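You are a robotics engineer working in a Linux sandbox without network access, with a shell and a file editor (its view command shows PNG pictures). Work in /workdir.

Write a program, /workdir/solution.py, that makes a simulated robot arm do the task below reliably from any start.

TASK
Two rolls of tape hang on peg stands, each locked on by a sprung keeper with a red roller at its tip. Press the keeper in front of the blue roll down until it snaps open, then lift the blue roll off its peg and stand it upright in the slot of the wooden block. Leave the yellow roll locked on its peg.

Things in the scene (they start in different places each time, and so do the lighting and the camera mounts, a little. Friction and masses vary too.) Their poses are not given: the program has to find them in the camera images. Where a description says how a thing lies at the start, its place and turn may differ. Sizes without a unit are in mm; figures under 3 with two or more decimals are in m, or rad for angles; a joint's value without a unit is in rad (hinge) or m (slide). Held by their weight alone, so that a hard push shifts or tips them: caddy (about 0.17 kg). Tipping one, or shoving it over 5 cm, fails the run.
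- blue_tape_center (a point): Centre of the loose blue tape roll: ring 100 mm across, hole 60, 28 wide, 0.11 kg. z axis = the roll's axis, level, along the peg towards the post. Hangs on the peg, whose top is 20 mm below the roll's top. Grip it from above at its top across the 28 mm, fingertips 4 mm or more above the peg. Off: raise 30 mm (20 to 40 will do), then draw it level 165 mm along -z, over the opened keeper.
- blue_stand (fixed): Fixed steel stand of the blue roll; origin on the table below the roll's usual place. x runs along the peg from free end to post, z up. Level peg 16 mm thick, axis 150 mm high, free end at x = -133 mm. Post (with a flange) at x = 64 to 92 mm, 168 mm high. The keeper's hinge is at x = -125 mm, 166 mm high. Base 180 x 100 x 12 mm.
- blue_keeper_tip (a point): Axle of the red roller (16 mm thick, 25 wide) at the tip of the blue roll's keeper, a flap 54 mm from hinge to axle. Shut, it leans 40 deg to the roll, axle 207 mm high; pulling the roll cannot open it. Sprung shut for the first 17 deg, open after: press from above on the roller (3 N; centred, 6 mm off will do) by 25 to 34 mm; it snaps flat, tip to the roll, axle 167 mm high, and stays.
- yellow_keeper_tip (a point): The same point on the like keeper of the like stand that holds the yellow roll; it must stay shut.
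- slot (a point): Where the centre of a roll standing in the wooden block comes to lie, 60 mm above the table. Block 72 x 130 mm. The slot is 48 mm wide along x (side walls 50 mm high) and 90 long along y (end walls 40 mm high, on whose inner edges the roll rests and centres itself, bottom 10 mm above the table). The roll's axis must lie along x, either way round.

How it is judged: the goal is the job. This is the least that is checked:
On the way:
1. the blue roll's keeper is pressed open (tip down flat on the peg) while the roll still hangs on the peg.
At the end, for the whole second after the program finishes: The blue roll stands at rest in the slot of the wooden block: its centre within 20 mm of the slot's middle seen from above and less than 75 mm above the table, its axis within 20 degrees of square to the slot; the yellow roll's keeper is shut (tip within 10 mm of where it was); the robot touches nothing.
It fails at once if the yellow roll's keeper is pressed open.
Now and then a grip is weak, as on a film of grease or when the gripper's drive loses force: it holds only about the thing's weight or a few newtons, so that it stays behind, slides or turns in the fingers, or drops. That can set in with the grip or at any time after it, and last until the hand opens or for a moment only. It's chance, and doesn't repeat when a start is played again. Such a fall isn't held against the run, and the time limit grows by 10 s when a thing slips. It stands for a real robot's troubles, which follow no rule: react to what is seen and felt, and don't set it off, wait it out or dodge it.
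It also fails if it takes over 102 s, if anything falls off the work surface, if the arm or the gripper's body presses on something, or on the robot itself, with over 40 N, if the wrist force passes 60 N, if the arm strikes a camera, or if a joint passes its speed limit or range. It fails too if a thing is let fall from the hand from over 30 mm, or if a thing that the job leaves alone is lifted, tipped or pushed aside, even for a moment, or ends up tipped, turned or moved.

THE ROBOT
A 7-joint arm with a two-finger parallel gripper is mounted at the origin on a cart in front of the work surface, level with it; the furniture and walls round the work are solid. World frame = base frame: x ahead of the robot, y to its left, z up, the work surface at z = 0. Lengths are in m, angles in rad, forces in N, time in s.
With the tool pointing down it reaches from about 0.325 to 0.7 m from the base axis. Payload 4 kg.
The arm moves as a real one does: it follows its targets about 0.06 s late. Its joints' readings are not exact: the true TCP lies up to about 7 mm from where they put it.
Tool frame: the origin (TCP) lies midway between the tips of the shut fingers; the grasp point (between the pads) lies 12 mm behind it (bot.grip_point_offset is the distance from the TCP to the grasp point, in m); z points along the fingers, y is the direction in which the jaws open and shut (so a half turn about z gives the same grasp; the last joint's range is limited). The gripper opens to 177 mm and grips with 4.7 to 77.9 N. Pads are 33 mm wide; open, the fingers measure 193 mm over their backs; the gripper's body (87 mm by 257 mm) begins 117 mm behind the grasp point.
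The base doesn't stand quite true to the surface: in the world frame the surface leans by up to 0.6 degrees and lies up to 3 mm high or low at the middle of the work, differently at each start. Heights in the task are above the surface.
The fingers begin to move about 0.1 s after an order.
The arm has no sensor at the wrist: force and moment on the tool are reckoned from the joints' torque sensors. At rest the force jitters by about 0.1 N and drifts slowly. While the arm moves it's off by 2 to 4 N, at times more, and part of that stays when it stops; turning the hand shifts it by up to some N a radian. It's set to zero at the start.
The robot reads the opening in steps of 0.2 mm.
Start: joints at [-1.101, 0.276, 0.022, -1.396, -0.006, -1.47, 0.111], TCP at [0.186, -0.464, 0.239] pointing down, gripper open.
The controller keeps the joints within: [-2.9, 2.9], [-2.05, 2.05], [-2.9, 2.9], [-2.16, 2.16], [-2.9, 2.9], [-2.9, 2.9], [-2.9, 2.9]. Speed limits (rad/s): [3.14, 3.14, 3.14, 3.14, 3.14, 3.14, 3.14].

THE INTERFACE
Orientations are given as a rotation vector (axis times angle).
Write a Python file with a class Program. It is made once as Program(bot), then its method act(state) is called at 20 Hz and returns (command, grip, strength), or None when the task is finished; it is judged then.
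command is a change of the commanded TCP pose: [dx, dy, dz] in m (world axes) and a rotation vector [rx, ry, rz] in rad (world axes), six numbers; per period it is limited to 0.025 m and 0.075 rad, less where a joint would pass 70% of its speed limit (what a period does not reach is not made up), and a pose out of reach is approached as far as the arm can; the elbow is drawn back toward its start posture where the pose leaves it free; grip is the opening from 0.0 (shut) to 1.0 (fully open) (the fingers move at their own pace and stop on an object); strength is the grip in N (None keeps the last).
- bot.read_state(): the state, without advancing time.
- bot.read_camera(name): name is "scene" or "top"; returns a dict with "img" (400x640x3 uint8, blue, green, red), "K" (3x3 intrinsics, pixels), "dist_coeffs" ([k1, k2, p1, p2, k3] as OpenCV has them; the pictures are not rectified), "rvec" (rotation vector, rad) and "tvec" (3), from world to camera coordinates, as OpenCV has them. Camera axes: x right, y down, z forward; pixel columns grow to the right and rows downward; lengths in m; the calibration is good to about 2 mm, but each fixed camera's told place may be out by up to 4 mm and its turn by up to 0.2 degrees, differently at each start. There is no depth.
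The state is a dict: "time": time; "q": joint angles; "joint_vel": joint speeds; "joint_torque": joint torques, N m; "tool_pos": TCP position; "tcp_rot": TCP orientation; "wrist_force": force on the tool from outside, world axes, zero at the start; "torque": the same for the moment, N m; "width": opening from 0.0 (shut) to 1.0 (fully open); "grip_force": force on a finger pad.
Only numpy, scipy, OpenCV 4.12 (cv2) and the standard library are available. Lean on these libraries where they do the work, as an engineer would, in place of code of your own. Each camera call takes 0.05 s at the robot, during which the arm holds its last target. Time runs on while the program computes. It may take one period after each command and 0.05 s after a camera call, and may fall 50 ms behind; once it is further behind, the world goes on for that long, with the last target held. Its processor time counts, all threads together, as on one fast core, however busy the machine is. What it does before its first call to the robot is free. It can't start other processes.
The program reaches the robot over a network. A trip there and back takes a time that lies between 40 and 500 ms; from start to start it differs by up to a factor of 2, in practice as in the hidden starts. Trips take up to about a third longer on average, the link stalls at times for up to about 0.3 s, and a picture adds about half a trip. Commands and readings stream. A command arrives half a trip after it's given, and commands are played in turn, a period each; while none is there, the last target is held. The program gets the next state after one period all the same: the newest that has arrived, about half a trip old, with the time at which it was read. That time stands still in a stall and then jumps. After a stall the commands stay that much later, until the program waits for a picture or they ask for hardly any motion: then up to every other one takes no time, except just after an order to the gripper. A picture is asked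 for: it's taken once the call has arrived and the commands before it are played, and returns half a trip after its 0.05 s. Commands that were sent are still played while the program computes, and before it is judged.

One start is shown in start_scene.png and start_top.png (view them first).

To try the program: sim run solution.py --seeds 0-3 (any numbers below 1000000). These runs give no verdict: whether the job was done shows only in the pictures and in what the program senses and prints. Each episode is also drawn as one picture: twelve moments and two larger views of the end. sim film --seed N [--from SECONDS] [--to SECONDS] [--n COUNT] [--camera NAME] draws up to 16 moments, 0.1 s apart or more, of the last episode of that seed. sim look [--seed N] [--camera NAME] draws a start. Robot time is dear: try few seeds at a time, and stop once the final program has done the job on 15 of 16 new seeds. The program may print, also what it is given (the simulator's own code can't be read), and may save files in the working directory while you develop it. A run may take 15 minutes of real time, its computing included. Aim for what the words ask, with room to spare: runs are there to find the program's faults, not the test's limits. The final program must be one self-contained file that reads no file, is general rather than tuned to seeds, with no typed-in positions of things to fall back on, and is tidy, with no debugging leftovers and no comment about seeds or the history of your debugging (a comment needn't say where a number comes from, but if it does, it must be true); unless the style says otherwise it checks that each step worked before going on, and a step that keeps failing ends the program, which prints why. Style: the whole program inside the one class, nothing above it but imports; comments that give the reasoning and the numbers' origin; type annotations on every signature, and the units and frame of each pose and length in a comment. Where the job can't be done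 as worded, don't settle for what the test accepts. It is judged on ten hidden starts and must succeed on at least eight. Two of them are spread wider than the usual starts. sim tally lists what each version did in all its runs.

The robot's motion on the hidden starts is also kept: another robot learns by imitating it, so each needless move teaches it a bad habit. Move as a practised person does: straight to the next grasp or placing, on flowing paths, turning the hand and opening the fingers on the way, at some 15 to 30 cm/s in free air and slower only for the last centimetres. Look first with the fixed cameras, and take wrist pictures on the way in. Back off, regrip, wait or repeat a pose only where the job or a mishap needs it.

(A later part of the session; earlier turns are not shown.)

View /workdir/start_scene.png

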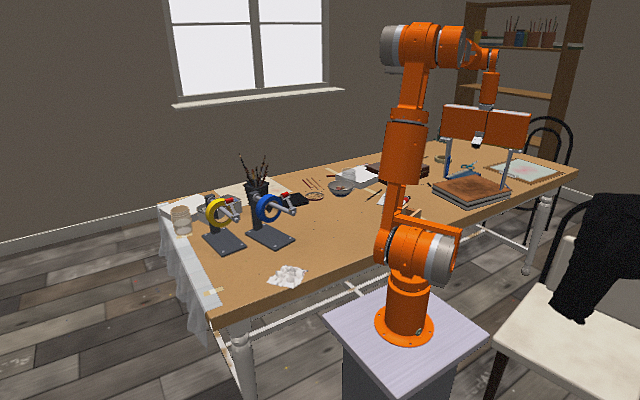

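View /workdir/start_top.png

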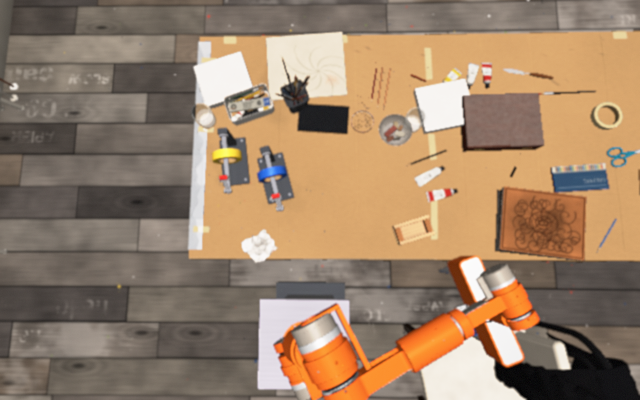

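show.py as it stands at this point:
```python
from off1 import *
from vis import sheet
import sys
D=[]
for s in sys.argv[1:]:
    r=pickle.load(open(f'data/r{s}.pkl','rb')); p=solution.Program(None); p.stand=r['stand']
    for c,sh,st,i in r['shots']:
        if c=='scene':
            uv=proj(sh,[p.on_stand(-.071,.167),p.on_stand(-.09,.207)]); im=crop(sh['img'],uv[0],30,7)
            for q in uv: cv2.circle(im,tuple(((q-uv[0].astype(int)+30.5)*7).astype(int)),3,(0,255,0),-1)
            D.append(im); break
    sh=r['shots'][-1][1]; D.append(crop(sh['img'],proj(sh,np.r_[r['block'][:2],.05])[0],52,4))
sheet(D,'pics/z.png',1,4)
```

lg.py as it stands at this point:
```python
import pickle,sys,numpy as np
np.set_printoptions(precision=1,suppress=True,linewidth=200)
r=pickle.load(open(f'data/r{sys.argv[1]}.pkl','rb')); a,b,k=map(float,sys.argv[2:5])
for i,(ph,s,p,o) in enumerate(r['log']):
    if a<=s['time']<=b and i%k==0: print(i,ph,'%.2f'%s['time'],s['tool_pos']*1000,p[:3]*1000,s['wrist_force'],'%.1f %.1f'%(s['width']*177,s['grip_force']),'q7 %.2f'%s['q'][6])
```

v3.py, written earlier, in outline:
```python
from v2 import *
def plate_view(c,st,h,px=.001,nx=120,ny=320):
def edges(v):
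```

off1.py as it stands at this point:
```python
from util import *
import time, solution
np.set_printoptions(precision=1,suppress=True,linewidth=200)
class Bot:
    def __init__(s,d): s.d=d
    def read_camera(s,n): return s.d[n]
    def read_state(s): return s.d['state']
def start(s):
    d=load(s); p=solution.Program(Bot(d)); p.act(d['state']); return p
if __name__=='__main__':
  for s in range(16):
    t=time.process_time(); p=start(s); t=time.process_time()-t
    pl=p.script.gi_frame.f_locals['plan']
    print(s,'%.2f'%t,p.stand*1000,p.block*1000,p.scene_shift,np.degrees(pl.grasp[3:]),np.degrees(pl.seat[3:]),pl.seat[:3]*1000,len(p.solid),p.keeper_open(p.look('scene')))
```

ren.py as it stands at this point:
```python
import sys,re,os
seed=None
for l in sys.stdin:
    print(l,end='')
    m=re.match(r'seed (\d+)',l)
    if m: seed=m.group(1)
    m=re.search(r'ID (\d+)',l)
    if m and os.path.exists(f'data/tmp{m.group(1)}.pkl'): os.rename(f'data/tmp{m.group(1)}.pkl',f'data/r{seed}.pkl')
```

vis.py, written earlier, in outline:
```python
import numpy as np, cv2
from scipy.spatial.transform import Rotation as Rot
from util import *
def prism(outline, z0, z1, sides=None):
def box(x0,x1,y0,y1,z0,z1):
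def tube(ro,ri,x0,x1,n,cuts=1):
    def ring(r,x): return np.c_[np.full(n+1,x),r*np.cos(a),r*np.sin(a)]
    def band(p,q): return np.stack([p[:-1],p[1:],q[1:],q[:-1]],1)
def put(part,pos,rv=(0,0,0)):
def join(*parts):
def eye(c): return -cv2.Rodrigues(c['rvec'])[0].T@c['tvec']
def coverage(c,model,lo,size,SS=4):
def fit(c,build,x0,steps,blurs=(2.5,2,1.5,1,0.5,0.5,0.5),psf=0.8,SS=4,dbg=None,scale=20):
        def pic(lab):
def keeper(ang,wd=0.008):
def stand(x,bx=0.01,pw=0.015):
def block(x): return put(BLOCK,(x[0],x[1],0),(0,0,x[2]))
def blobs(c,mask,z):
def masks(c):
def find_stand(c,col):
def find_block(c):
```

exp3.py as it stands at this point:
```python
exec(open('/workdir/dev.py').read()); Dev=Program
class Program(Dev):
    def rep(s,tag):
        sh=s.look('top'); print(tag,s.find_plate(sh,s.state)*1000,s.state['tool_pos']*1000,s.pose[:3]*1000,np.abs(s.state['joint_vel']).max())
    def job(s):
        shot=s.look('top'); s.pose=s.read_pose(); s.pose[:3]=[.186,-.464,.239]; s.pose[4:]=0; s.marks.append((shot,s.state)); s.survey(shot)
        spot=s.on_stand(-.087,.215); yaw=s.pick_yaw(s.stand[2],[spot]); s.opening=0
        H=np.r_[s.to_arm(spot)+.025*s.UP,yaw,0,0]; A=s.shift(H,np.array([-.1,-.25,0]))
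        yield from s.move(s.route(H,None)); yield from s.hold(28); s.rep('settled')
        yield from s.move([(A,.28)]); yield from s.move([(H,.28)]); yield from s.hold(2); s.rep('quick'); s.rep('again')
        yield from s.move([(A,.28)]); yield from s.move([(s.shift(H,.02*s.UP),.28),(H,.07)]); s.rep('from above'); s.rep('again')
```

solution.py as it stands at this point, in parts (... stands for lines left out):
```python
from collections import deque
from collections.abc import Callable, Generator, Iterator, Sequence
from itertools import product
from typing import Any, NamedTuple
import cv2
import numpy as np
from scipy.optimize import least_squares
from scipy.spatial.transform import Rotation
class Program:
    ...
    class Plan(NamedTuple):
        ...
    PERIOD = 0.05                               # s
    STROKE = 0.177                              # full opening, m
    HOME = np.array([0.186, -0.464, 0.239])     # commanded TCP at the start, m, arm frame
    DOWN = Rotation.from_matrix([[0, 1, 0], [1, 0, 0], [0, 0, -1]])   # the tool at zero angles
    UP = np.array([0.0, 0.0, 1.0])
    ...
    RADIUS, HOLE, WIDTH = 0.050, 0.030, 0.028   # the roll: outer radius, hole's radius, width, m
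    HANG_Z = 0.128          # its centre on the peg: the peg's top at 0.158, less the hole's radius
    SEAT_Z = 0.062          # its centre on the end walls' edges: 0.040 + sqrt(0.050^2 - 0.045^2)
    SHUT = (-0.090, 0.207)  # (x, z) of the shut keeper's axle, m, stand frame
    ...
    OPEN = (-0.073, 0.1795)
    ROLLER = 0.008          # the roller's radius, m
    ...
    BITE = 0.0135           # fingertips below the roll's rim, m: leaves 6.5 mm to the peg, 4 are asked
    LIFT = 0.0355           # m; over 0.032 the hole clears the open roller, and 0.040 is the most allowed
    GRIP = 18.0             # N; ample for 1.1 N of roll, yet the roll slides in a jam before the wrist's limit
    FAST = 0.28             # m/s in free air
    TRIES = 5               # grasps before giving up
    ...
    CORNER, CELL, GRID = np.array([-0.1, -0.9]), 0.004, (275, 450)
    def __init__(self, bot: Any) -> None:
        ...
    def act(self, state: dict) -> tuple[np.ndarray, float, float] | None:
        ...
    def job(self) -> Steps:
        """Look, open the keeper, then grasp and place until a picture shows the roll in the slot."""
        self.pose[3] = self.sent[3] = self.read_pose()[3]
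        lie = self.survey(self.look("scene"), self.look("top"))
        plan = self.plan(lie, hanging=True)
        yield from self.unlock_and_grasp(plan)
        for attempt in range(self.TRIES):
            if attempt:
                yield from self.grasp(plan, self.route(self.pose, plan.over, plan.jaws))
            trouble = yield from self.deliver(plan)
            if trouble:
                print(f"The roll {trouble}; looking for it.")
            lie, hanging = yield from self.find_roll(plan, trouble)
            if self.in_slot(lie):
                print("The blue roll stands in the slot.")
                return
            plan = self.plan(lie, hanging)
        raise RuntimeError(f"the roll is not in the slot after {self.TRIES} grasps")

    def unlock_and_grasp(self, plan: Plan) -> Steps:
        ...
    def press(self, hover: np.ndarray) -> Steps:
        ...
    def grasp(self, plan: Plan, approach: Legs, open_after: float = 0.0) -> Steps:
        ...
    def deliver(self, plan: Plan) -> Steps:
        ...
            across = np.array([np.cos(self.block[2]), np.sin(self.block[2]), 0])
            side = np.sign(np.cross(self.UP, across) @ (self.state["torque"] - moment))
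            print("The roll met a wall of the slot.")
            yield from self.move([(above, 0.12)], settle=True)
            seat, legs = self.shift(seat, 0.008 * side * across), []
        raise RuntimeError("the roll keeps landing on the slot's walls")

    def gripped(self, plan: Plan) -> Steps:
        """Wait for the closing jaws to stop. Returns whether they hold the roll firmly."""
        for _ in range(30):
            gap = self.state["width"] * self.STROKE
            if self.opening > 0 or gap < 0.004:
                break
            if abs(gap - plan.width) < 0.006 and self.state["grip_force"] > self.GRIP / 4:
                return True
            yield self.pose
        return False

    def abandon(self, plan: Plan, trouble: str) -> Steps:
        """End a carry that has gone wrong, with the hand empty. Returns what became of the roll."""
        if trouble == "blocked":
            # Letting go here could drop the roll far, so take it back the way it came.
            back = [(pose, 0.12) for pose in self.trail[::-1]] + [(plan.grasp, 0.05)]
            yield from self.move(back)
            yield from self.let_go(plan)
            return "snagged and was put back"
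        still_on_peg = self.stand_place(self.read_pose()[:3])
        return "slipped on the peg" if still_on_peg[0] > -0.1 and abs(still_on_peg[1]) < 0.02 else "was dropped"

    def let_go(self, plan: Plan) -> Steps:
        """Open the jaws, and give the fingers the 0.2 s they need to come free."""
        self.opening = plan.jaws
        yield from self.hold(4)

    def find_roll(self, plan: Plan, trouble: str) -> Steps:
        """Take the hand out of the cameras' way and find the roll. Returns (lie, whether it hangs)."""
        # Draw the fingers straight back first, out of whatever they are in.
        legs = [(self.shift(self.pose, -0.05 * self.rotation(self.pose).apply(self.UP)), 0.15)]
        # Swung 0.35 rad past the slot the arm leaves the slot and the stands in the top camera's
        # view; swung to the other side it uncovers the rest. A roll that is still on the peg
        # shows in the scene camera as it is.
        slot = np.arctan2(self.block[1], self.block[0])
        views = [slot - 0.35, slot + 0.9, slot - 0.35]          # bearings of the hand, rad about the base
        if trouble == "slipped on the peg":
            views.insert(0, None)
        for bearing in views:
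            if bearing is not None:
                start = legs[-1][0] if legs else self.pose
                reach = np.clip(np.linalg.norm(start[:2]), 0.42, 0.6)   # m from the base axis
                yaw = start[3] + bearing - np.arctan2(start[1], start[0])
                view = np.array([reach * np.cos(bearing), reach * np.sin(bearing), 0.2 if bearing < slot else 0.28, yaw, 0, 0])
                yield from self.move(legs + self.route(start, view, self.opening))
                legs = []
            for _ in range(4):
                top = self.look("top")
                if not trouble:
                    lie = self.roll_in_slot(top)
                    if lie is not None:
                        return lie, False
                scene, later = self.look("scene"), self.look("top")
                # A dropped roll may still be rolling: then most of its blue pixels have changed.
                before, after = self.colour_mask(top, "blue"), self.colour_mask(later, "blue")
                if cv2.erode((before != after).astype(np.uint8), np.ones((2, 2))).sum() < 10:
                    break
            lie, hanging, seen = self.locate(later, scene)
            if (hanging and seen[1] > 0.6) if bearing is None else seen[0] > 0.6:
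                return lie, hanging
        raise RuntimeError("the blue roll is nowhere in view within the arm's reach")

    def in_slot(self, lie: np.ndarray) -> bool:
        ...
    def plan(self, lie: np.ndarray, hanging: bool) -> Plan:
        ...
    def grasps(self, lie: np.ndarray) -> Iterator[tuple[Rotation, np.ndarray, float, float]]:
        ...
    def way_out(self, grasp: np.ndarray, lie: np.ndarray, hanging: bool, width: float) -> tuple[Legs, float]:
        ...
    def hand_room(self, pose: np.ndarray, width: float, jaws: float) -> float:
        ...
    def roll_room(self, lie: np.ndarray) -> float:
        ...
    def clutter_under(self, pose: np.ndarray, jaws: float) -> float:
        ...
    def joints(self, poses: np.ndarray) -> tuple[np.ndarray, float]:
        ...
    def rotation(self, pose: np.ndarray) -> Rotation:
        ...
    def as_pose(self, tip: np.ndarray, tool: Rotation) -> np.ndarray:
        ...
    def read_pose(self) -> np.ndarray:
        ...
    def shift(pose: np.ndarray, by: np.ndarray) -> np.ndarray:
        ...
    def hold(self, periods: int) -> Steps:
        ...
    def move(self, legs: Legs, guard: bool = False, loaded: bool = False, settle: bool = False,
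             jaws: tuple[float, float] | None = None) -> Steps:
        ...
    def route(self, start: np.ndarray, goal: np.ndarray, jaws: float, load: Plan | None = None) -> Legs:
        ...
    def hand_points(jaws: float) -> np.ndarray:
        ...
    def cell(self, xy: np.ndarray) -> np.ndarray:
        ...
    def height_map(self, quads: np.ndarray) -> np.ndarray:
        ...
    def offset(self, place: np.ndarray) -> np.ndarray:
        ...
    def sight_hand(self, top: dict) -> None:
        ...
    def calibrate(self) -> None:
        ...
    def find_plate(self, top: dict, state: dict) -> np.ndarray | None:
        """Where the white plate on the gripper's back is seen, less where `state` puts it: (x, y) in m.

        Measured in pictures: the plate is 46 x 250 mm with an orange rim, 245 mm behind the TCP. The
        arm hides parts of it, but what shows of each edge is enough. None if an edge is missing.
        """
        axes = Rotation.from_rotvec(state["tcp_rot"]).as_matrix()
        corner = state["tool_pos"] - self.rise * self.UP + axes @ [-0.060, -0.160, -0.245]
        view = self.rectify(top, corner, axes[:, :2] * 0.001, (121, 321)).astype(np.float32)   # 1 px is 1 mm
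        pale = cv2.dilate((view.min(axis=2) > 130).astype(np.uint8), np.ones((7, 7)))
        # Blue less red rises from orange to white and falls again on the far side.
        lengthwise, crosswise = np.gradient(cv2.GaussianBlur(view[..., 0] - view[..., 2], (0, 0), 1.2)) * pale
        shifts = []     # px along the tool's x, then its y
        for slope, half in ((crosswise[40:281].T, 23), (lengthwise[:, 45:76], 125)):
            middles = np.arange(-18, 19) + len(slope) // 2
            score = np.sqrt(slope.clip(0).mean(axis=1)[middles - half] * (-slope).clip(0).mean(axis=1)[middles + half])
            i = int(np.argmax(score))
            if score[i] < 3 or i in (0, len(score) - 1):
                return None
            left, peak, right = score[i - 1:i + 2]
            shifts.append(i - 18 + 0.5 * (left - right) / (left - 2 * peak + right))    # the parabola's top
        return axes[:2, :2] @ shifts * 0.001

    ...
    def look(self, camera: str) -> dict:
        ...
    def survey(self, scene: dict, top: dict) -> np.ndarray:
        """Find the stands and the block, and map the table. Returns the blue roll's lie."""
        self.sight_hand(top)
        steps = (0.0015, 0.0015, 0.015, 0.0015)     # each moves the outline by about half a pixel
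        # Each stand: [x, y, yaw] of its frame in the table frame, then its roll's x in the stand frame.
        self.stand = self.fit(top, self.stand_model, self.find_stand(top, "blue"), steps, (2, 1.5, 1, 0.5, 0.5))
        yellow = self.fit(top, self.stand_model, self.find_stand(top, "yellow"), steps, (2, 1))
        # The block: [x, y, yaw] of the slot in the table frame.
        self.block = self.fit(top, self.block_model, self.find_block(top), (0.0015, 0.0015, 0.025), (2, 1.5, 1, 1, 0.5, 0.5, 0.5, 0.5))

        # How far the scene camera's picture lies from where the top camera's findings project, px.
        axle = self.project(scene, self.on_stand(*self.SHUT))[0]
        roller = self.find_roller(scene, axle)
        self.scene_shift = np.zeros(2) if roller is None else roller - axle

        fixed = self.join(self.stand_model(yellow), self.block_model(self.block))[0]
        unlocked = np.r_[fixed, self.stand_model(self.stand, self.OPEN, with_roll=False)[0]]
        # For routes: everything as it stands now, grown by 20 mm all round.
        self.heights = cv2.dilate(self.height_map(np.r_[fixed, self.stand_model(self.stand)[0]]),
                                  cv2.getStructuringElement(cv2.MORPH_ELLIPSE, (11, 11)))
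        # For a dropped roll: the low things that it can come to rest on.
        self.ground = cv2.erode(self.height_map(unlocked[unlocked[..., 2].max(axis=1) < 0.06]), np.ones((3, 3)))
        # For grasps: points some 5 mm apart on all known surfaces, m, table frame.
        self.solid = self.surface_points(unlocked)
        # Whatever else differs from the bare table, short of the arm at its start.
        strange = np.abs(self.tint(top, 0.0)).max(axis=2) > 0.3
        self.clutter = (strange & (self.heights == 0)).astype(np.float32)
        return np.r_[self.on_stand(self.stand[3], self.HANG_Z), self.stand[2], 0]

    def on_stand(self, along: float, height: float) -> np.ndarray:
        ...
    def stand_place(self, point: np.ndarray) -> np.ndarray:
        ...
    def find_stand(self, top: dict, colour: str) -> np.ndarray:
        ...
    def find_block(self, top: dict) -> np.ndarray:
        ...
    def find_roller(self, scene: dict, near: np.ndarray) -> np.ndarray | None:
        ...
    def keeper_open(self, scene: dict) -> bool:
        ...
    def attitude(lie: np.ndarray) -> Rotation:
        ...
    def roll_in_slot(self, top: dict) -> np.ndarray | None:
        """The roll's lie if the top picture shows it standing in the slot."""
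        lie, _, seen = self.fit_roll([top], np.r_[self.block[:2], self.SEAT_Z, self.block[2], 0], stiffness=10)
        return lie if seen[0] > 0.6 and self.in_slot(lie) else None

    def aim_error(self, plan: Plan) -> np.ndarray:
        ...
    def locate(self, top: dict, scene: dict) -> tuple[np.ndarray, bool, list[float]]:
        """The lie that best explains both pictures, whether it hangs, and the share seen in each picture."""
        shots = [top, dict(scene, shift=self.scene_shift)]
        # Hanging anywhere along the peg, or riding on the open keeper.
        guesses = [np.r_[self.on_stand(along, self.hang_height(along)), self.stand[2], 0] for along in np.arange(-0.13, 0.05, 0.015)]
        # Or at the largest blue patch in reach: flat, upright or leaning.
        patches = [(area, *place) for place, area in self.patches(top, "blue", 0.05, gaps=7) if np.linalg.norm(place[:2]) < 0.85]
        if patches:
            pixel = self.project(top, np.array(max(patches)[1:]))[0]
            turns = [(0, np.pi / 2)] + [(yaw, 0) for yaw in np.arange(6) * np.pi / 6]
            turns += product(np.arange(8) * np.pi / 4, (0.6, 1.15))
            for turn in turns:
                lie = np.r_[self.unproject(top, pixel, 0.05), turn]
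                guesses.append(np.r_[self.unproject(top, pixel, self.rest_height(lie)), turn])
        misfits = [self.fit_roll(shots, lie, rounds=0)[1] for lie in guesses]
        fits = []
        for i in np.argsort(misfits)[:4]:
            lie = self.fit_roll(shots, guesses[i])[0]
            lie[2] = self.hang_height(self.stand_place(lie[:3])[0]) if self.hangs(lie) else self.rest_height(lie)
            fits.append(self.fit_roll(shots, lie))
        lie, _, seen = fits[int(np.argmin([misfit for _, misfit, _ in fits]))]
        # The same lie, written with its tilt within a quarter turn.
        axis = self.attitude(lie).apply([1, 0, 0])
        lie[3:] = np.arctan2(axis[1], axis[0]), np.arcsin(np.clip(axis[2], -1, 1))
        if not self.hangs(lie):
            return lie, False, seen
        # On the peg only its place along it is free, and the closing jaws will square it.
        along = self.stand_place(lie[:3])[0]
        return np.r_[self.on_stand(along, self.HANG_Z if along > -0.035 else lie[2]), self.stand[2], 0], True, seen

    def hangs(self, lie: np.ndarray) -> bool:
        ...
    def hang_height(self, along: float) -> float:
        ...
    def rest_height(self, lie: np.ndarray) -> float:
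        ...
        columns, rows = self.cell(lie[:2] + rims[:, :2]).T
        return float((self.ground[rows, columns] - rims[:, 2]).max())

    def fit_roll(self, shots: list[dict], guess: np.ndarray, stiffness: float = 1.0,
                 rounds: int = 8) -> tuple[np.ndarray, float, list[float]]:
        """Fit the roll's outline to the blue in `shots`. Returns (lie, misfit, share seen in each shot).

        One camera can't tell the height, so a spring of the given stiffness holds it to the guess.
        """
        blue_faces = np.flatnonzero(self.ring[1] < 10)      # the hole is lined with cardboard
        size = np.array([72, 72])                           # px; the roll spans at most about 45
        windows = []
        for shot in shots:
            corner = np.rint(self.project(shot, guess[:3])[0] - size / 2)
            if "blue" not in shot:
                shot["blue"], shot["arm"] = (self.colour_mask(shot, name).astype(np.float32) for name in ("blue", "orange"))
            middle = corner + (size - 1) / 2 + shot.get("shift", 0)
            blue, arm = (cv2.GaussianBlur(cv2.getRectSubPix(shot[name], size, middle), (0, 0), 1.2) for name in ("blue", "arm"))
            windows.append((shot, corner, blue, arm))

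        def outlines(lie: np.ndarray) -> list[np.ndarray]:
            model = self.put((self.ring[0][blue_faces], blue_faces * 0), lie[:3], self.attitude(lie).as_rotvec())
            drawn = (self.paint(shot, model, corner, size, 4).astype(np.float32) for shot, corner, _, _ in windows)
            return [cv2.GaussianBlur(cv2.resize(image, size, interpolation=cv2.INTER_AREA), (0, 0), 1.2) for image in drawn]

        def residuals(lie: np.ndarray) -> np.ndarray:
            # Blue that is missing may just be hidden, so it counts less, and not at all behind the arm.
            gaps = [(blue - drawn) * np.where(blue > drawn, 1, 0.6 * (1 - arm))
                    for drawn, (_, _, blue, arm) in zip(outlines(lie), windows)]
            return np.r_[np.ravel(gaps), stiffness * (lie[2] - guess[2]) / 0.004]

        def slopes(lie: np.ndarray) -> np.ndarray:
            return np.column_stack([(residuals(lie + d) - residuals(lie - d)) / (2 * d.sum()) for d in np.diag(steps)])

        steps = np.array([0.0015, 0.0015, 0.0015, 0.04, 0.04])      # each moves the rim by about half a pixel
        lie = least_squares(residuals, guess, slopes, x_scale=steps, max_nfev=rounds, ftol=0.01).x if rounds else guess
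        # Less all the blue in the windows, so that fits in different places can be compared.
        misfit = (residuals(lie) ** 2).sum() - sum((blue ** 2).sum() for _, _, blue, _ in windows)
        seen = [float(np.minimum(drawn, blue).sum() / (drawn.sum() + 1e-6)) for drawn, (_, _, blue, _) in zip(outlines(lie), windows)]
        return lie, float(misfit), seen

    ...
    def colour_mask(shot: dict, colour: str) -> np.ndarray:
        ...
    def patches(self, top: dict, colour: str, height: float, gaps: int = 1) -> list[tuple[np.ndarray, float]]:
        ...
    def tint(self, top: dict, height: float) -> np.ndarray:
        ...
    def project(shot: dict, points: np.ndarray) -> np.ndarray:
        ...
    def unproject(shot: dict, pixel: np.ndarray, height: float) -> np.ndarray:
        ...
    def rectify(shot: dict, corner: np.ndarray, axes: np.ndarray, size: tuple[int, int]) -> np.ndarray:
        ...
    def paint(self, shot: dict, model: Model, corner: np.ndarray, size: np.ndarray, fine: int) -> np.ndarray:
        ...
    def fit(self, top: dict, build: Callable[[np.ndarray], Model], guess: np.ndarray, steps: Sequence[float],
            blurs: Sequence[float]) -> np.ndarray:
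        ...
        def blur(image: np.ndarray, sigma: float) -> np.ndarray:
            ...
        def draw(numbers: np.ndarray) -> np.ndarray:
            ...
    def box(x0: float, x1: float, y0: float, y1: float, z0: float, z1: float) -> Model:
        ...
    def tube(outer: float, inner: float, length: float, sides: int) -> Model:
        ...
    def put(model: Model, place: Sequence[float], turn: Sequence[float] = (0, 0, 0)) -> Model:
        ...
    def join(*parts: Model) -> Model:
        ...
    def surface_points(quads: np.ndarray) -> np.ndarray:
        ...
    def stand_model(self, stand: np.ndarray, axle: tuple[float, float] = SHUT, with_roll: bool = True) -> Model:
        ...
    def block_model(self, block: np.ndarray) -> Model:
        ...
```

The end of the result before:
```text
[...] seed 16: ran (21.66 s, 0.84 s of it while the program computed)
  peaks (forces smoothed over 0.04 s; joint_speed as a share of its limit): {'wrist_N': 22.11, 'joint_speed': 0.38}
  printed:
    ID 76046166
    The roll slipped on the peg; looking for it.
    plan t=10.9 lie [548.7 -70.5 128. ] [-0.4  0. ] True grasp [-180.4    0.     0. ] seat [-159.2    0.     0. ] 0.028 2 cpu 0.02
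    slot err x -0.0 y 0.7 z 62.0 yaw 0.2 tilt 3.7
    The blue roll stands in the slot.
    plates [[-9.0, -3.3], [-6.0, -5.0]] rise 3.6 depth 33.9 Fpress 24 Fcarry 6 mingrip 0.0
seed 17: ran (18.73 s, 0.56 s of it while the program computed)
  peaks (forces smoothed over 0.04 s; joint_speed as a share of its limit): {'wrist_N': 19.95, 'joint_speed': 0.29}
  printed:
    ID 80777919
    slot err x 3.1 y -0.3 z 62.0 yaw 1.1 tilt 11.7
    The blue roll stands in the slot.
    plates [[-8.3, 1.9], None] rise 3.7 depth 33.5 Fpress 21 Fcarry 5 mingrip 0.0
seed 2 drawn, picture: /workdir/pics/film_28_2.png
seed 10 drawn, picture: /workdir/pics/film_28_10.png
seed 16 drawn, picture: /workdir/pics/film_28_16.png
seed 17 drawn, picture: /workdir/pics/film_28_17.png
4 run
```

```bash
cd /workdir; python3 show.py 2 10 16 17; cp pics/z.png pics/z1.png; python3 lg.py 16 6 13 2 | cut -d' ' -f2-; python3 lg.py 2 7 16 1 | grep ' 0.0 q7' | grep deliver; cat > pl.py <<'E'
from v3 import *
import sys,solution
D=[]
for s in sys.argv[1:]:
    r=pickle.load(open(f'data/r{s}.pkl','rb')); c,sh,st,i=r['shots'][2]; v,T=plate_view(sh,st,.245); D.append(v.clip(0,255).astype(np.uint8))
sheet(D,'pics/z.png',2,8)
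E
python3 pl.py 2 10 16 17
```

View /workdir/pics/z1.png

View /workdir/pics/z.png

```text
unlock_and_grasp/grasp/move 6.08 [483.9 -65.4 185. ] [487.  -70.1 200.2] [-3.7 -0.3 24.1] 0.6 12.2 q7 1.59
unlock_and_grasp/grasp/move 6.17 [486.7 -65.4 184.9] [502.9 -70.2 202.7] [-0.1 -2.  20.5] 0.6 10.6 q7 1.59
unlock_and_grasp/grasp/move 6.24 [486.6 -65.4 185.4] [522.2 -70.4 202.9] [-0.1 -0.7 16.4] 0.6 9.1 q7 1.59
unlock_and_grasp/grasp/move 6.38 [482.9 -65.1 189.5] [539.4 -70.5 201.8] [-2.3 -2.6  1.3] 1.8 1.0 q7 1.59
unlock_and_grasp/grasp/move 6.48 [483.  -66.7 197.5] [549.8 -70.6 198. ] [-1.4 -0.2 -1.4] 18.9 0.0 q7 1.59
unlock_and_grasp/grasp/move 6.58 [493.2 -66.6 202.7] [553.3 -70.6 191.4] [-3.6  0.9  0.4] 36.7 0.0 q7 1.59
unlock_and_grasp/grasp/move 6.67 [508.7 -66.2 204.4] [553.6 -70.6 183.5] [-2.8 -0.4  1.4] 49.4 0.0 q7 1.60
unlock_and_grasp/grasp/move 6.77 [528.8 -64.9 204. ] [553.6 -70.6 175.6] [-2.4 -1.3  0. ] 51.8 0.0 q7 1.60
unlock_and_grasp/grasp/move 6.88 [547.3 -64.9 201.9] [553.6 -70.6 169.2] [-2.1  0.5  2.9] 52.0 0.0 q7 1.61
unlock_and_grasp/grasp/move 6.97 [555.  -65.8 197.5] [553.6 -70.6 165.6] [-0.9 -0.3  1.6] 52.0 0.0 q7 1.61
unlock_and_grasp/grasp/move 7.08 [559.6 -64.5 192. ] [553.6 -70.6 164.6] [-0.1 -0.3 -1.1] 52.0 0.0 q7 1.61
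unlock_and_grasp/grasp/hold 7.19 [560.3 -64.2 184.1] [553.6 -70.6 164.5] [-1.9 -0.4 -0.7] 52.0 0.0 q7 1.61
unlock_and_grasp/grasp/hold 7.24 [560.1 -64.4 180.1] [553.6 -70.6 164.5] [-2.5 -1.6  0.3] 52.0 0.0 q7 1.61
unlock_and_grasp/grasp/hold 7.38 [559.5 -65.4 171.4] [553.6 -70.6 164.5] [-2.5 -0.5 -1.2] 52.0 0.0 q7 1.60
deliver/move 8.08 [558.6 -65.8 167.1] [553.6 -70.6 165. ] [-1.1 -1.1 -0. ] 27.9 3.1 q7 1.60
deliver/move 8.21 [558.6 -65.7 167. ] [553.6 -70.6 167.8] [-1.1 -1.3 -0.6] 27.9 2.8 q7 1.60
deliver/move 8.28 [558.6 -65.7 167. ] [553.6 -70.6 174. ] [-1.  -1.1 -0.4] 27.9 2.8 q7 1.60
deliver/move 8.41 [558.6 -65.7 167.1] [553.6 -70.6 182.5] [-1.1 -1.1 -0.4] 27.9 2.8 q7 1.60
deliver/move 8.51 [558.6 -65.5 167.2] [552.4 -70.6 190.9] [-1.6 -0.7 -1.1] 27.9 2.8 q7 1.60
deliver/move 8.61 [558.7 -65.4 168.7] [546.4 -70.5 196.9] [-2.4  0.1 -0.2] 27.9 2.8 q7 1.60
deliver/move 8.71 [558.7 -65.5 171.9] [533.7 -70.4 199.6] [-1.9 -0.3 -0.8] 27.9 2.8 q7 1.60
deliver/move 8.78 [558.6 -65.5 175.9] [516.6 -70.3 200. ] [-1.3  0.3 -2.2] 27.9 2.8 q7 1.60
deliver/move 8.82 [558.8 -65.5 179.3] [498.6 -70.2 200. ] [-0.7 -1.  -0.4] 24.0 0.4 q7 1.60
deliver/move 9.01 [557.1 -65.6 195.8] [483.3 -70.  200. ] [-1.2 -0.8 -0.3] 0.6 0.0 q7 1.59
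deliver/move 9.10 [551.  -65.7 202.4] [478.3 -70.  200. ] [-1.2 -1.  -0.4] 0.6 0.0 q7 1.59
grasp/move 11.31 [484.1 -65.  203.1] [478.4 -70.  201.5] [-1.9  0.5  0.8] 0.6 0.0 q7 1.57
grasp/move 11.40 [484.1 -65.  203.1] [479.6 -70.  209.5] [-1.8  0.7  0.9] 0.6 0.0 q7 1.57
grasp/move 11.51 [484.1 -65.  203.1] [485.6 -70.1 223.5] [-1.9  0.7  0.9] 0.6 0.0 q7 1.57
grasp/move 11.57 [484.1 -65.  203.1] [498.8 -70.2 234.9] [-1.9  0.7  0.9] 0.6 0.0 q7 1.57
grasp/move 11.68 [484.1 -65.  203.1] [515.1 -70.3 236.2] [-2.1  0.7  0.6] 0.6 0.0 q7 1.57
grasp/move 11.81 [483.5 -65.3 204.2] [528.4 -70.4 229.1] [-0.7 -1.2 -1.5] 8.4 0.0 q7 1.57
grasp/move 11.90 [484.4 -65.4 213.1] [537.3 -70.5 219.1] [-1.9  1.2 -0.7] 25.3 0.0 q7 1.57
grasp/move 12.01 [493.1 -65.1 229. ] [543.3 -70.5 210.3] [-3.  -1.1  2.8] 45.9 0.0 q7 1.57
grasp/move 12.10 [505.1 -64.3 237.8] [547.  -70.5 203. ] [-1.4 -0.8  0.1] 51.0 0.0 q7 1.57
grasp/move 12.22 [524.9 -64.1 237.4] [548.4 -70.5 195.8] [-2.9 -1.1  2.1] 52.0 0.0 q7 1.58
grasp/move 12.31 [535.2 -64.4 229.7] [548.7 -70.5 188. ] [-3.2 -1.  -1.8] 52.0 0.0 q7 1.58
grasp/move 12.42 [544.  -64.9 218.9] [548.7 -70.5 180. ] [-1.7 -0.2 -0.3] 52.0 0.0 q7 1.58
grasp/move 12.47 [547.1 -65.  214.6] [548.7 -70.5 172.5] [-0.6 -1.2 -0.6] 52.0 0.0 q7 1.58
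grasp/move 12.59 [553.8 -65.5 206.8] [548.7 -70.5 167.2] [-1.8 -0.9  0.5] 52.0 0.0 q7 1.58
grasp/move 12.70 [556.  -65.4 199.5] [548.7 -70.5 164.9] [ 0.4 -0.9  0.3] 52.0 0.0 q7 1.58
grasp/move 12.78 [555.8 -65.7 193.3] [548.7 -70.5 164.5] [ 0.4 -2.1  0.4] 52.0 0.0 q7 1.58
grasp/hold 12.89 [554.8 -66.3 184. ] [548.7 -70.5 164.5] [-2.2  0.1 -0.6] 52.0 0.0 q7 1.58
grasp/hold 12.98 [554.7 -66.6 179.3] [548.7 -70.5 164.5] [-1.3 -0.8  0.3] 52.0 0.0 q7 1.58
132 deliver/move 8.43 [562.4 319.6 167.1] [566.3 315.1 164.6] [ 2.4 -1.6 -0.2] 52.0 0.0 q7 2.29
```

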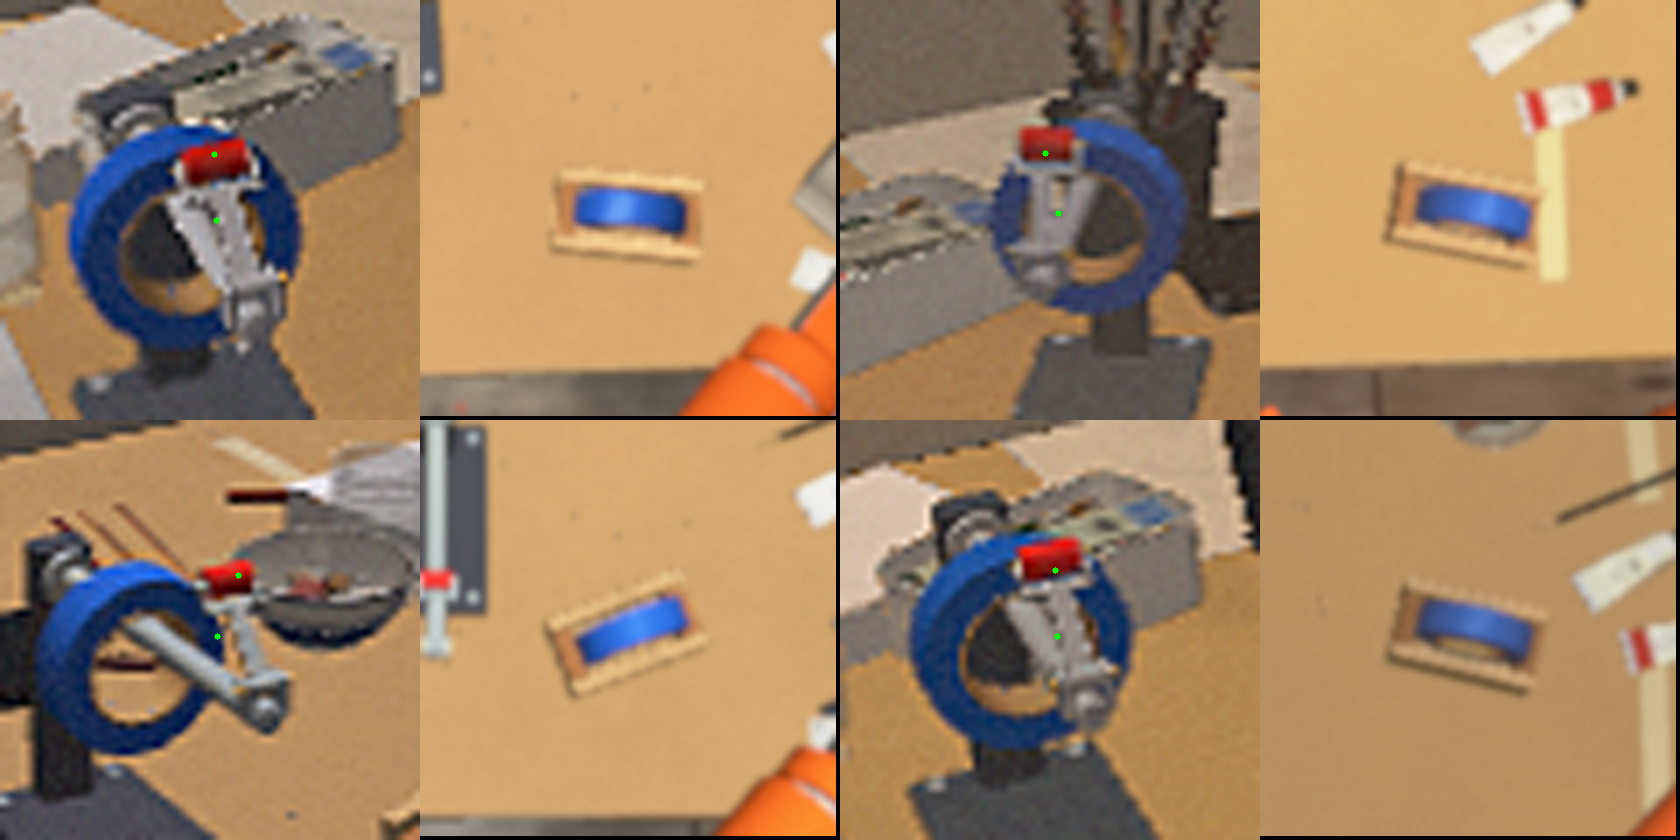

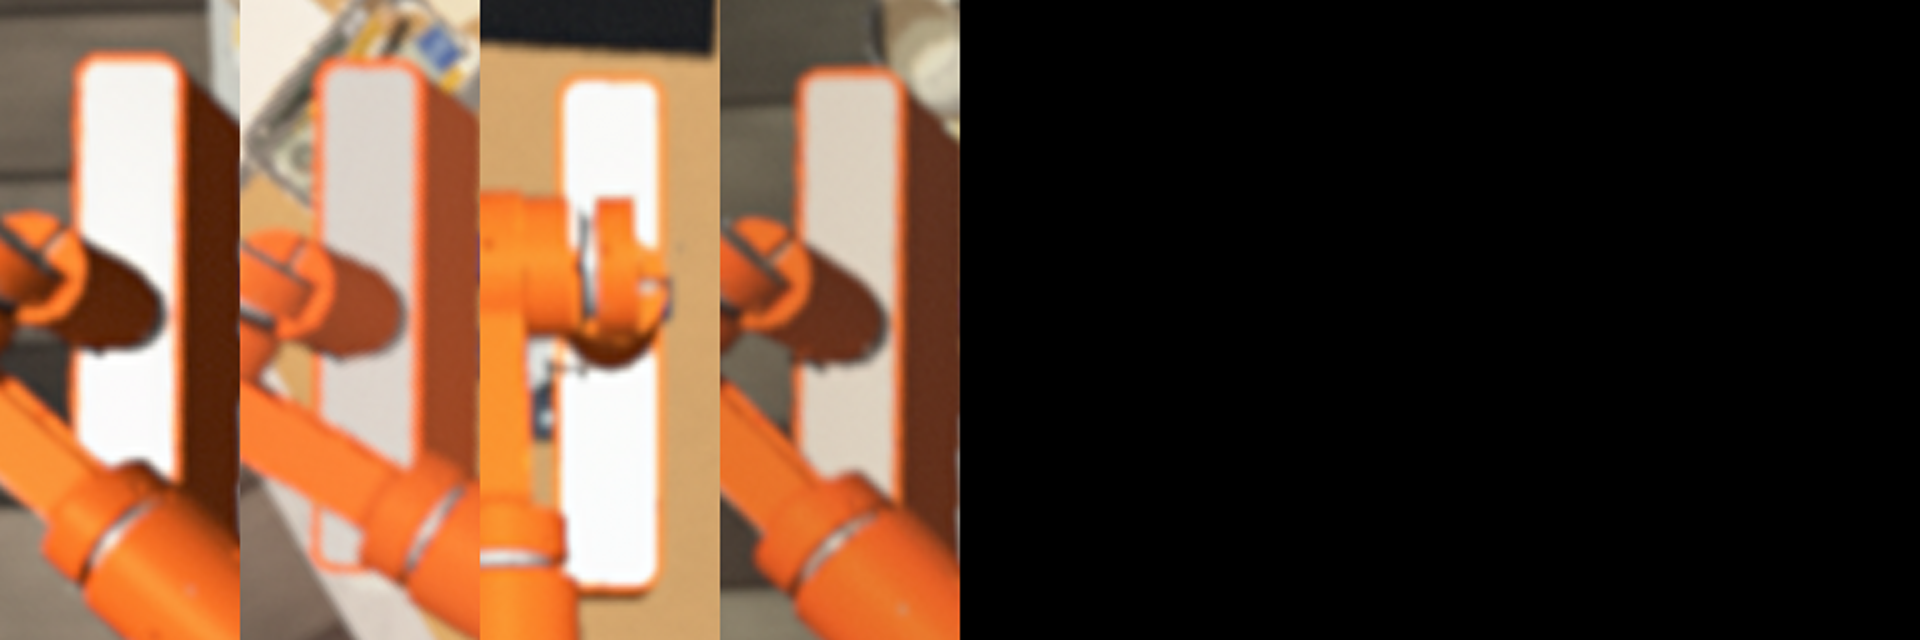

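```bash
cd /workdir; python3 - <<'E'
s=open('solution.py').read()
def rep(a,b):
    global s
    assert s.count(a)==1,(s.count(a),a); s=s.replace(a,b)
rep('''            middles = np.arange(-18, 19) + len(slope) // 2
            score = np.sqrt(slope.clip(0).mean(axis=1)[middles - half] * (-slope).clip(0).mean(axis=1)[middles + half])
            i = int(np.argmax(score))
            if score[i] < 3 or''','''            tried = np.arange(-18, 19)
            middles = tried + len(slope) // 2
            score = slope.clip(0).mean(axis=1)[middles - half] + (-slope).clip(0).mean(axis=1)[middles + half]
            score *= np.exp(-0.5 * (tried / 20) ** 2)       # the arm's own edge can rival a lone true one
            i = int(np.argmax(score))
            if score[i] < 6 or''')
rep("shifts.append(i - 18 + 0.5","shifts.append(tried[i] + 0.5")
rep("arm hides parts of it, but what shows of each edge is enough. None if an edge is missing.","arm hides parts of it, but one end and some of a side are enough. None if they don't show.")
rep("One camera can't tell the height, so a spring of the given stiffness holds it to the guess.","One camera can't tell height or a small tilt, so springs of the given stiffness hold these to the guess.")
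rep("stiffness * (lie[2] - guess[2]) / 0.004]","stiffness * (lie - guess)[[2, 4]] / [0.004, 0.15]]")
rep('''        seen = [float(np.minimum(drawn, blue).sum() / (drawn.sum() + 1e-6)) for drawn, (_, _, blue, _) in zip(outlines(lie), windows)]
''','''        seen = [float(np.minimum(drawn, blue).sum() / (np.maximum(drawn, blue).sum() + 1e-6))
                for drawn, (_, _, blue, _) in zip(outlines(lie), windows)]
''')
rep("Returns (lie, misfit, share seen in each shot)","Returns (lie, misfit, overlap in each shot, 0 to 1)")
rep("and the share seen in each picture","and its overlap with each")
rep("if (hanging and seen[1] > 0.6) if bearing is None else seen[0] > 0.6:","if (hanging and seen[1] > 0.4) if bearing is None else seen[0] > 0.5:")
s=s.replace("seen[0] > 0.6","seen[0] > 0.5")
# heights before and after unlocking
rep('''        # For routes: everything as it stands now, grown by 20 mm all round.
        self.heights = cv2.dilate(self.height_map(np.r_[fixed, self.stand_model(self.stand)[0]]),
                                  cv2.getStructuringElement(cv2.MORPH_ELLIPSE, (11, 11)))
''','''        # For routes, grown by 20 mm all round: things as they stand now, and once the keeper is open.
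        disc = cv2.getStructuringElement(cv2.MORPH_ELLIPSE, (11, 11))
        self.heights = cv2.dilate(self.height_map(np.r_[fixed, self.stand_model(self.stand)[0]]), disc)
        self.heights_unlocked = cv2.dilate(self.height_map(unlocked), disc)
''')
rep('''        yield from self.unlock_and_grasp(plan)
''','''        yield from self.unlock_and_grasp(plan)
        self.heights = self.heights_unlocked
''')
a=s.index("    def gripped("); b=s.index("    def abandon(")
s=s[:a]+'''    def gripped(self, plan: Plan) -> Steps:
        """Wait for the closing jaws to stop, and close them anew if the grip feels weak. Returns whether it holds."""
        for _ in range(2):
            since = np.inf      # when the jaws were first read as stopped on the roll, s
            for _ in range(30):
                gap = self.state["width"] * self.STROKE
                if self.opening > 0 or gap < 0.004:
                    return False
                since = min(since, self.state["time"]) if abs(gap - plan.width) < 0.006 else np.inf
                if self.state["time"] > since + 0.04:   # a second reading, in which the force has built up
                    break
                yield self.pose
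            else:
                return False
            if self.state["grip_force"] > self.GRIP / 4:
                return True
            print("The grip is weak; gripping again.")
            yield from self.let_go(plan)
            self.opening = 0.0
            for _ in range(30):     # until the readings have caught up with the opening
                if self.state["width"] * self.STROKE > plan.width + 0.006:
                    break
                yield self.pose
        return False

'''+s[b:]
rep('''        still_on_peg = self.stand_place(self.read_pose()[:3])
        return "slipped on the peg" if still_on_peg[0] > -0.1 and abs(still_on_peg[1]) < 0.02 else "was dropped"
''','''        return "slipped out of the fingers"
''')
rep('''        if trouble == "slipped on the peg":
            views.insert(0, None)
        for bearing in views:
            if bearing is not None:
''','''        if trouble and self.hangs(self.read_pose() - np.r_[(self.RADIUS - self.BITE) * self.UP, 0, 0, 0]):
            views.insert(0, None)
        for bearing in views:
            if bearing is None and self.opening > 0:
                yield from self.move(legs)
                legs = []
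            elif bearing is not None:
''')
open('solution.py','w').write(s)
E
cat > drop.py <<'E'
exec(open('/workdir/dev.py').read()); Dev=Program
class Program(Dev):
    often=True; n=0; left=0; done=0; TICKS=range(18,62)
    def act(s,st):
        r=super().act(st)
        if r is None: return r
        if s.phase()=='deliver/move' and not s.done:
            s.n+=1
            if s.n==s.TICKS[s.key%len(s.TICKS)]: s.done=1; s.left=3; print('inject at tick',s.n,s.pose[:3]*1000,'stand',s.stand_place(s.pose[:3])*1000,'block',s.block[:2]*1000)
        if s.left: s.left-=1; return r[0],0.045/.177,r[2]
        return r
    def locate(s,a,b):
        t=time.process_time(); r=super().locate(a,b); print('locate',r[0][:3]*1000,np.degrees(r[0][3:]),r[1],np.array(r[2])*100,'cpu %.2f'%(time.process_time()-t)); return r
E
cat > off3.py <<'E'
from off1 import *
for s in (2,10,16,17):
    r=pickle.load(open(f'data/r{s}.pkl','rb')); p=solution.Program(None); p.stand=r['stand']; p.block=r['block']; p.rise=r['rise']
    print([p.find_plate(sh,st)*1000 for c,sh,st,i in r['shots'][1:3]]); sh=r['shots'][-1][1]; sh.pop('blue',0)
    l,m,seen=p.fit_roll([sh],np.r_[p.block[:2],p.SEAT_Z,p.block[2],0],stiffness=10); print('   ',(l[:2]-p.block[:2])*1000,np.degrees(l[3:]-[p.block[2],0]),seen)
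r=pickle.load(open(f'data/r16.pkl','rb'))
print([(c,st['time'],st['grip_force'],st['width']*177) for c,sh,st,i in r['shots'][3:4]],[(l[1]['time'],round(l[1]['grip_force'],1)) for l in r['log'][r['shots'][3][3]:][:4]])
E
python3 off3.py;  sim run drop.py --seeds 20-23 | python3 ren.py
```

```text
[array([-2.1,  1.2]), array([ 3.8, -3.4])]
    [-0.2  0.7] [1.3 0.3] [0.7471089363098145]
[array([-4.1,  2.9]), array([-0.2, -4.2])]
    [-1.4  0. ] [0.8 0.4] [0.6796940565109253]
[array([-8.8, -3.3]), array([-5.9, -5. ])]
    [-1.4  0.4] [1.  0.3] [0.778626024723053]
[array([-8.1,  1.6]), array([-3.2, -3.1])]
    [-1.5  0.5] [2.5 0.5] [0.5730703473091125]
[('scene', 7.9417, 17.999856169806208, 27.904937993235624)] [(7.425, 0.0), (8.0833, 3.1), (8.1083, 2.9), (8.2083, 2.8)]
seed 20: ran (29.87 s, 1.69 s of it while the program computed)
  peaks (forces smoothed over 0.04 s; joint_speed as a share of its limit): {'wrist_N': 24.91, 'joint_speed': 0.31}
  printed:
    ID 67794754
    inject at tick 56 [ 357.4 -274.6  174.2] stand [-158.2 -340.8  174.2] block [ 354.5 -337.4]
    The roll slipped out of the fingers; looking for it.
    locate [ 349.7 -349.4   65.9] [6.7 0.3] False [45.3 30. ] cpu 0.55
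    locate [ 350.5 -360.6   77.4] [7.3 0.9] False [44.3 10.3] cpu 0.54
    locate [ 350.5 -348.    67. ] [3.1 1.1] False [45.2 31.1] cpu 0.56
    Giving up: the blue roll is nowhere in view within the arm's reach.
    plates [[-5.3, -4.2], [-4.5, -2.6]] rise -0.5 depth 33.5 Fpress 28 Fcarry 8 mingrip 0.0
seed 21: ran (34.39 s, 3.52 s of it while the program computed)
  peaks (forces smoothed over 0.04 s; joint_speed as a share of its limit): {'wrist_N': 19.42, 'joint_speed': 0.43}
  printed:
    ID 78590914
    inject at tick 24 [517.6 170.  200. ] stand [-107.3    0.   200. ] block [ 454.4 -188. ]
    The roll slipped out of the fingers; looking for it.
    locate [474.3 136.1  10.9] [-144.4   89.4] False [70.1 79.5] cpu 0.44
    plan t=14.9 lie [474.3 136.1  10.9] [-144.4   89.4] False grasp [-134.4    0.5   45.1] seat [-92.6  -0.  -45. ] 0.1 2 cpu 3.82
    slot err x 0.2 y -0.0 z 62.0 yaw 0.6 tilt 0.3
    The blue roll stands in the slot.
    plates [[-1.9, 3.8], [2.7, -0.3]] rise 0.5 depth 33.8 Fpress 20 Fcarry 7 mingrip 0.0
seed 22: ran (26.73 s, 0.87 s of it while the program computed)
  peaks (forces smoothed over 0.04 s; joint_speed as a share of its limit): {'wrist_N': 22.28, 'joint_speed': 0.26}
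  printed:
    ID 83266264
    inject at tick 22 [534.1  58.3 200. ] stand [-89.8   0.  200. ] block [ 488.7 -332.4]
    The roll slipped out of the fingers; looking for it.
    locate [508.2  52.1 142.3] [13.4  0. ] True [82.9 52.7] cpu 0.40
    plan t=14.5 lie [508.2  52.1 142.3] [13.4  0. ] True grasp [-166.6    0.   -45.8] seat [-185.4    0.    -0. ] 0.028 2 cpu 0.07
    slot err x -2.4 y 0.3 z 62.0 yaw 2.0 tilt 0.3
    The blue roll stands in the slot.
    plates [[-6.1, -0.8], [-4.6, -4.8]] rise -3.3 depth 33.0 Fpress 24 Fcarry 4 mingrip 0.0
seed 23: ran (27.96 s, 1.03 s of it while the program computed)
  peaks (forces smoothed over 0.04 s; joint_speed as a share of its limit): {'wrist_N': 22.23, 'joint_speed': 0.38}
  printed:
    ID 79150221
    inject at tick 47 [425.  -65.9 184.4] stand [-179.  -219.3  184.4] block [ 557.  -220.8]
    The roll slipped out of the fingers; looking for it.
    locate [ 376.  -278.7   49.5] [-14.7   5.5] False [68.6 15.5] cpu 0.42
    plan t=17.3 lie [ 376.  -278.7   49.5] [-14.7   5.5] False grasp [-194.7    5.5    0. ] seat [-202.2    0.    -0. ] 0.028 1 cpu 0.10
    slot err x -2.2 y 1.4 z 62.0 yaw -1.1 tilt 0.4
    The blue roll stands in the slot.
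    plates [[-6.0, -0.6], [-2.5, -1.9]] rise 1.2 depth 33.4 Fpress 24 Fcarry 7 mingrip 0.0
seed 20 drawn, picture: /workdir/pics/film_32_20.png
seed 21 drawn, picture: /workdir/pics/film_32_21.png
seed 22 drawn, picture: /workdir/pics/film_32_22.png
seed 23 drawn, picture: /workdir/pics/film_32_23.png
4 run
```

```bash
cd /workdir; cat > rec.py <<'E'
from off1 import *
from vis import sheet
import sys
D=[]
for s in sys.argv[1:]:
    r=pickle.load(open(f'data/r{s}.pkl','rb')); p=solution.Program(None)
    tops=[sh for c,sh,st,i in r['shots'][4:] if c=='top']; sc=[sh for c,sh,st,i in r['shots'][4:] if c=='scene']
    P=max([(a,*x) for x,a in p.patches(tops[0],'blue',.05,7) if np.linalg.norm(x[:2])<.85])[1:]
    for sh,Q in ((tops[0],P),(sc[0] if sc else tops[0],P),(tops[-1],np.r_[r['block'][:2],.05])):
        uv=proj(sh,Q)[0]; D.append(crop(sh['img'],uv,36,4)); D.append(crop(cv2.cvtColor(p.colour_mask(sh,'blue').astype(np.uint8)*255,8),uv,36,4,0))
sheet(D,'pics/z.png',1,6)
E
python3 rec.py 20 21 22 23; sim film --seed 21 --from 17 --to 31 --n 16 --camera scene
```

View /workdir/pics/z.png

```text
picture: /workdir/pics/part_1_21.png
```

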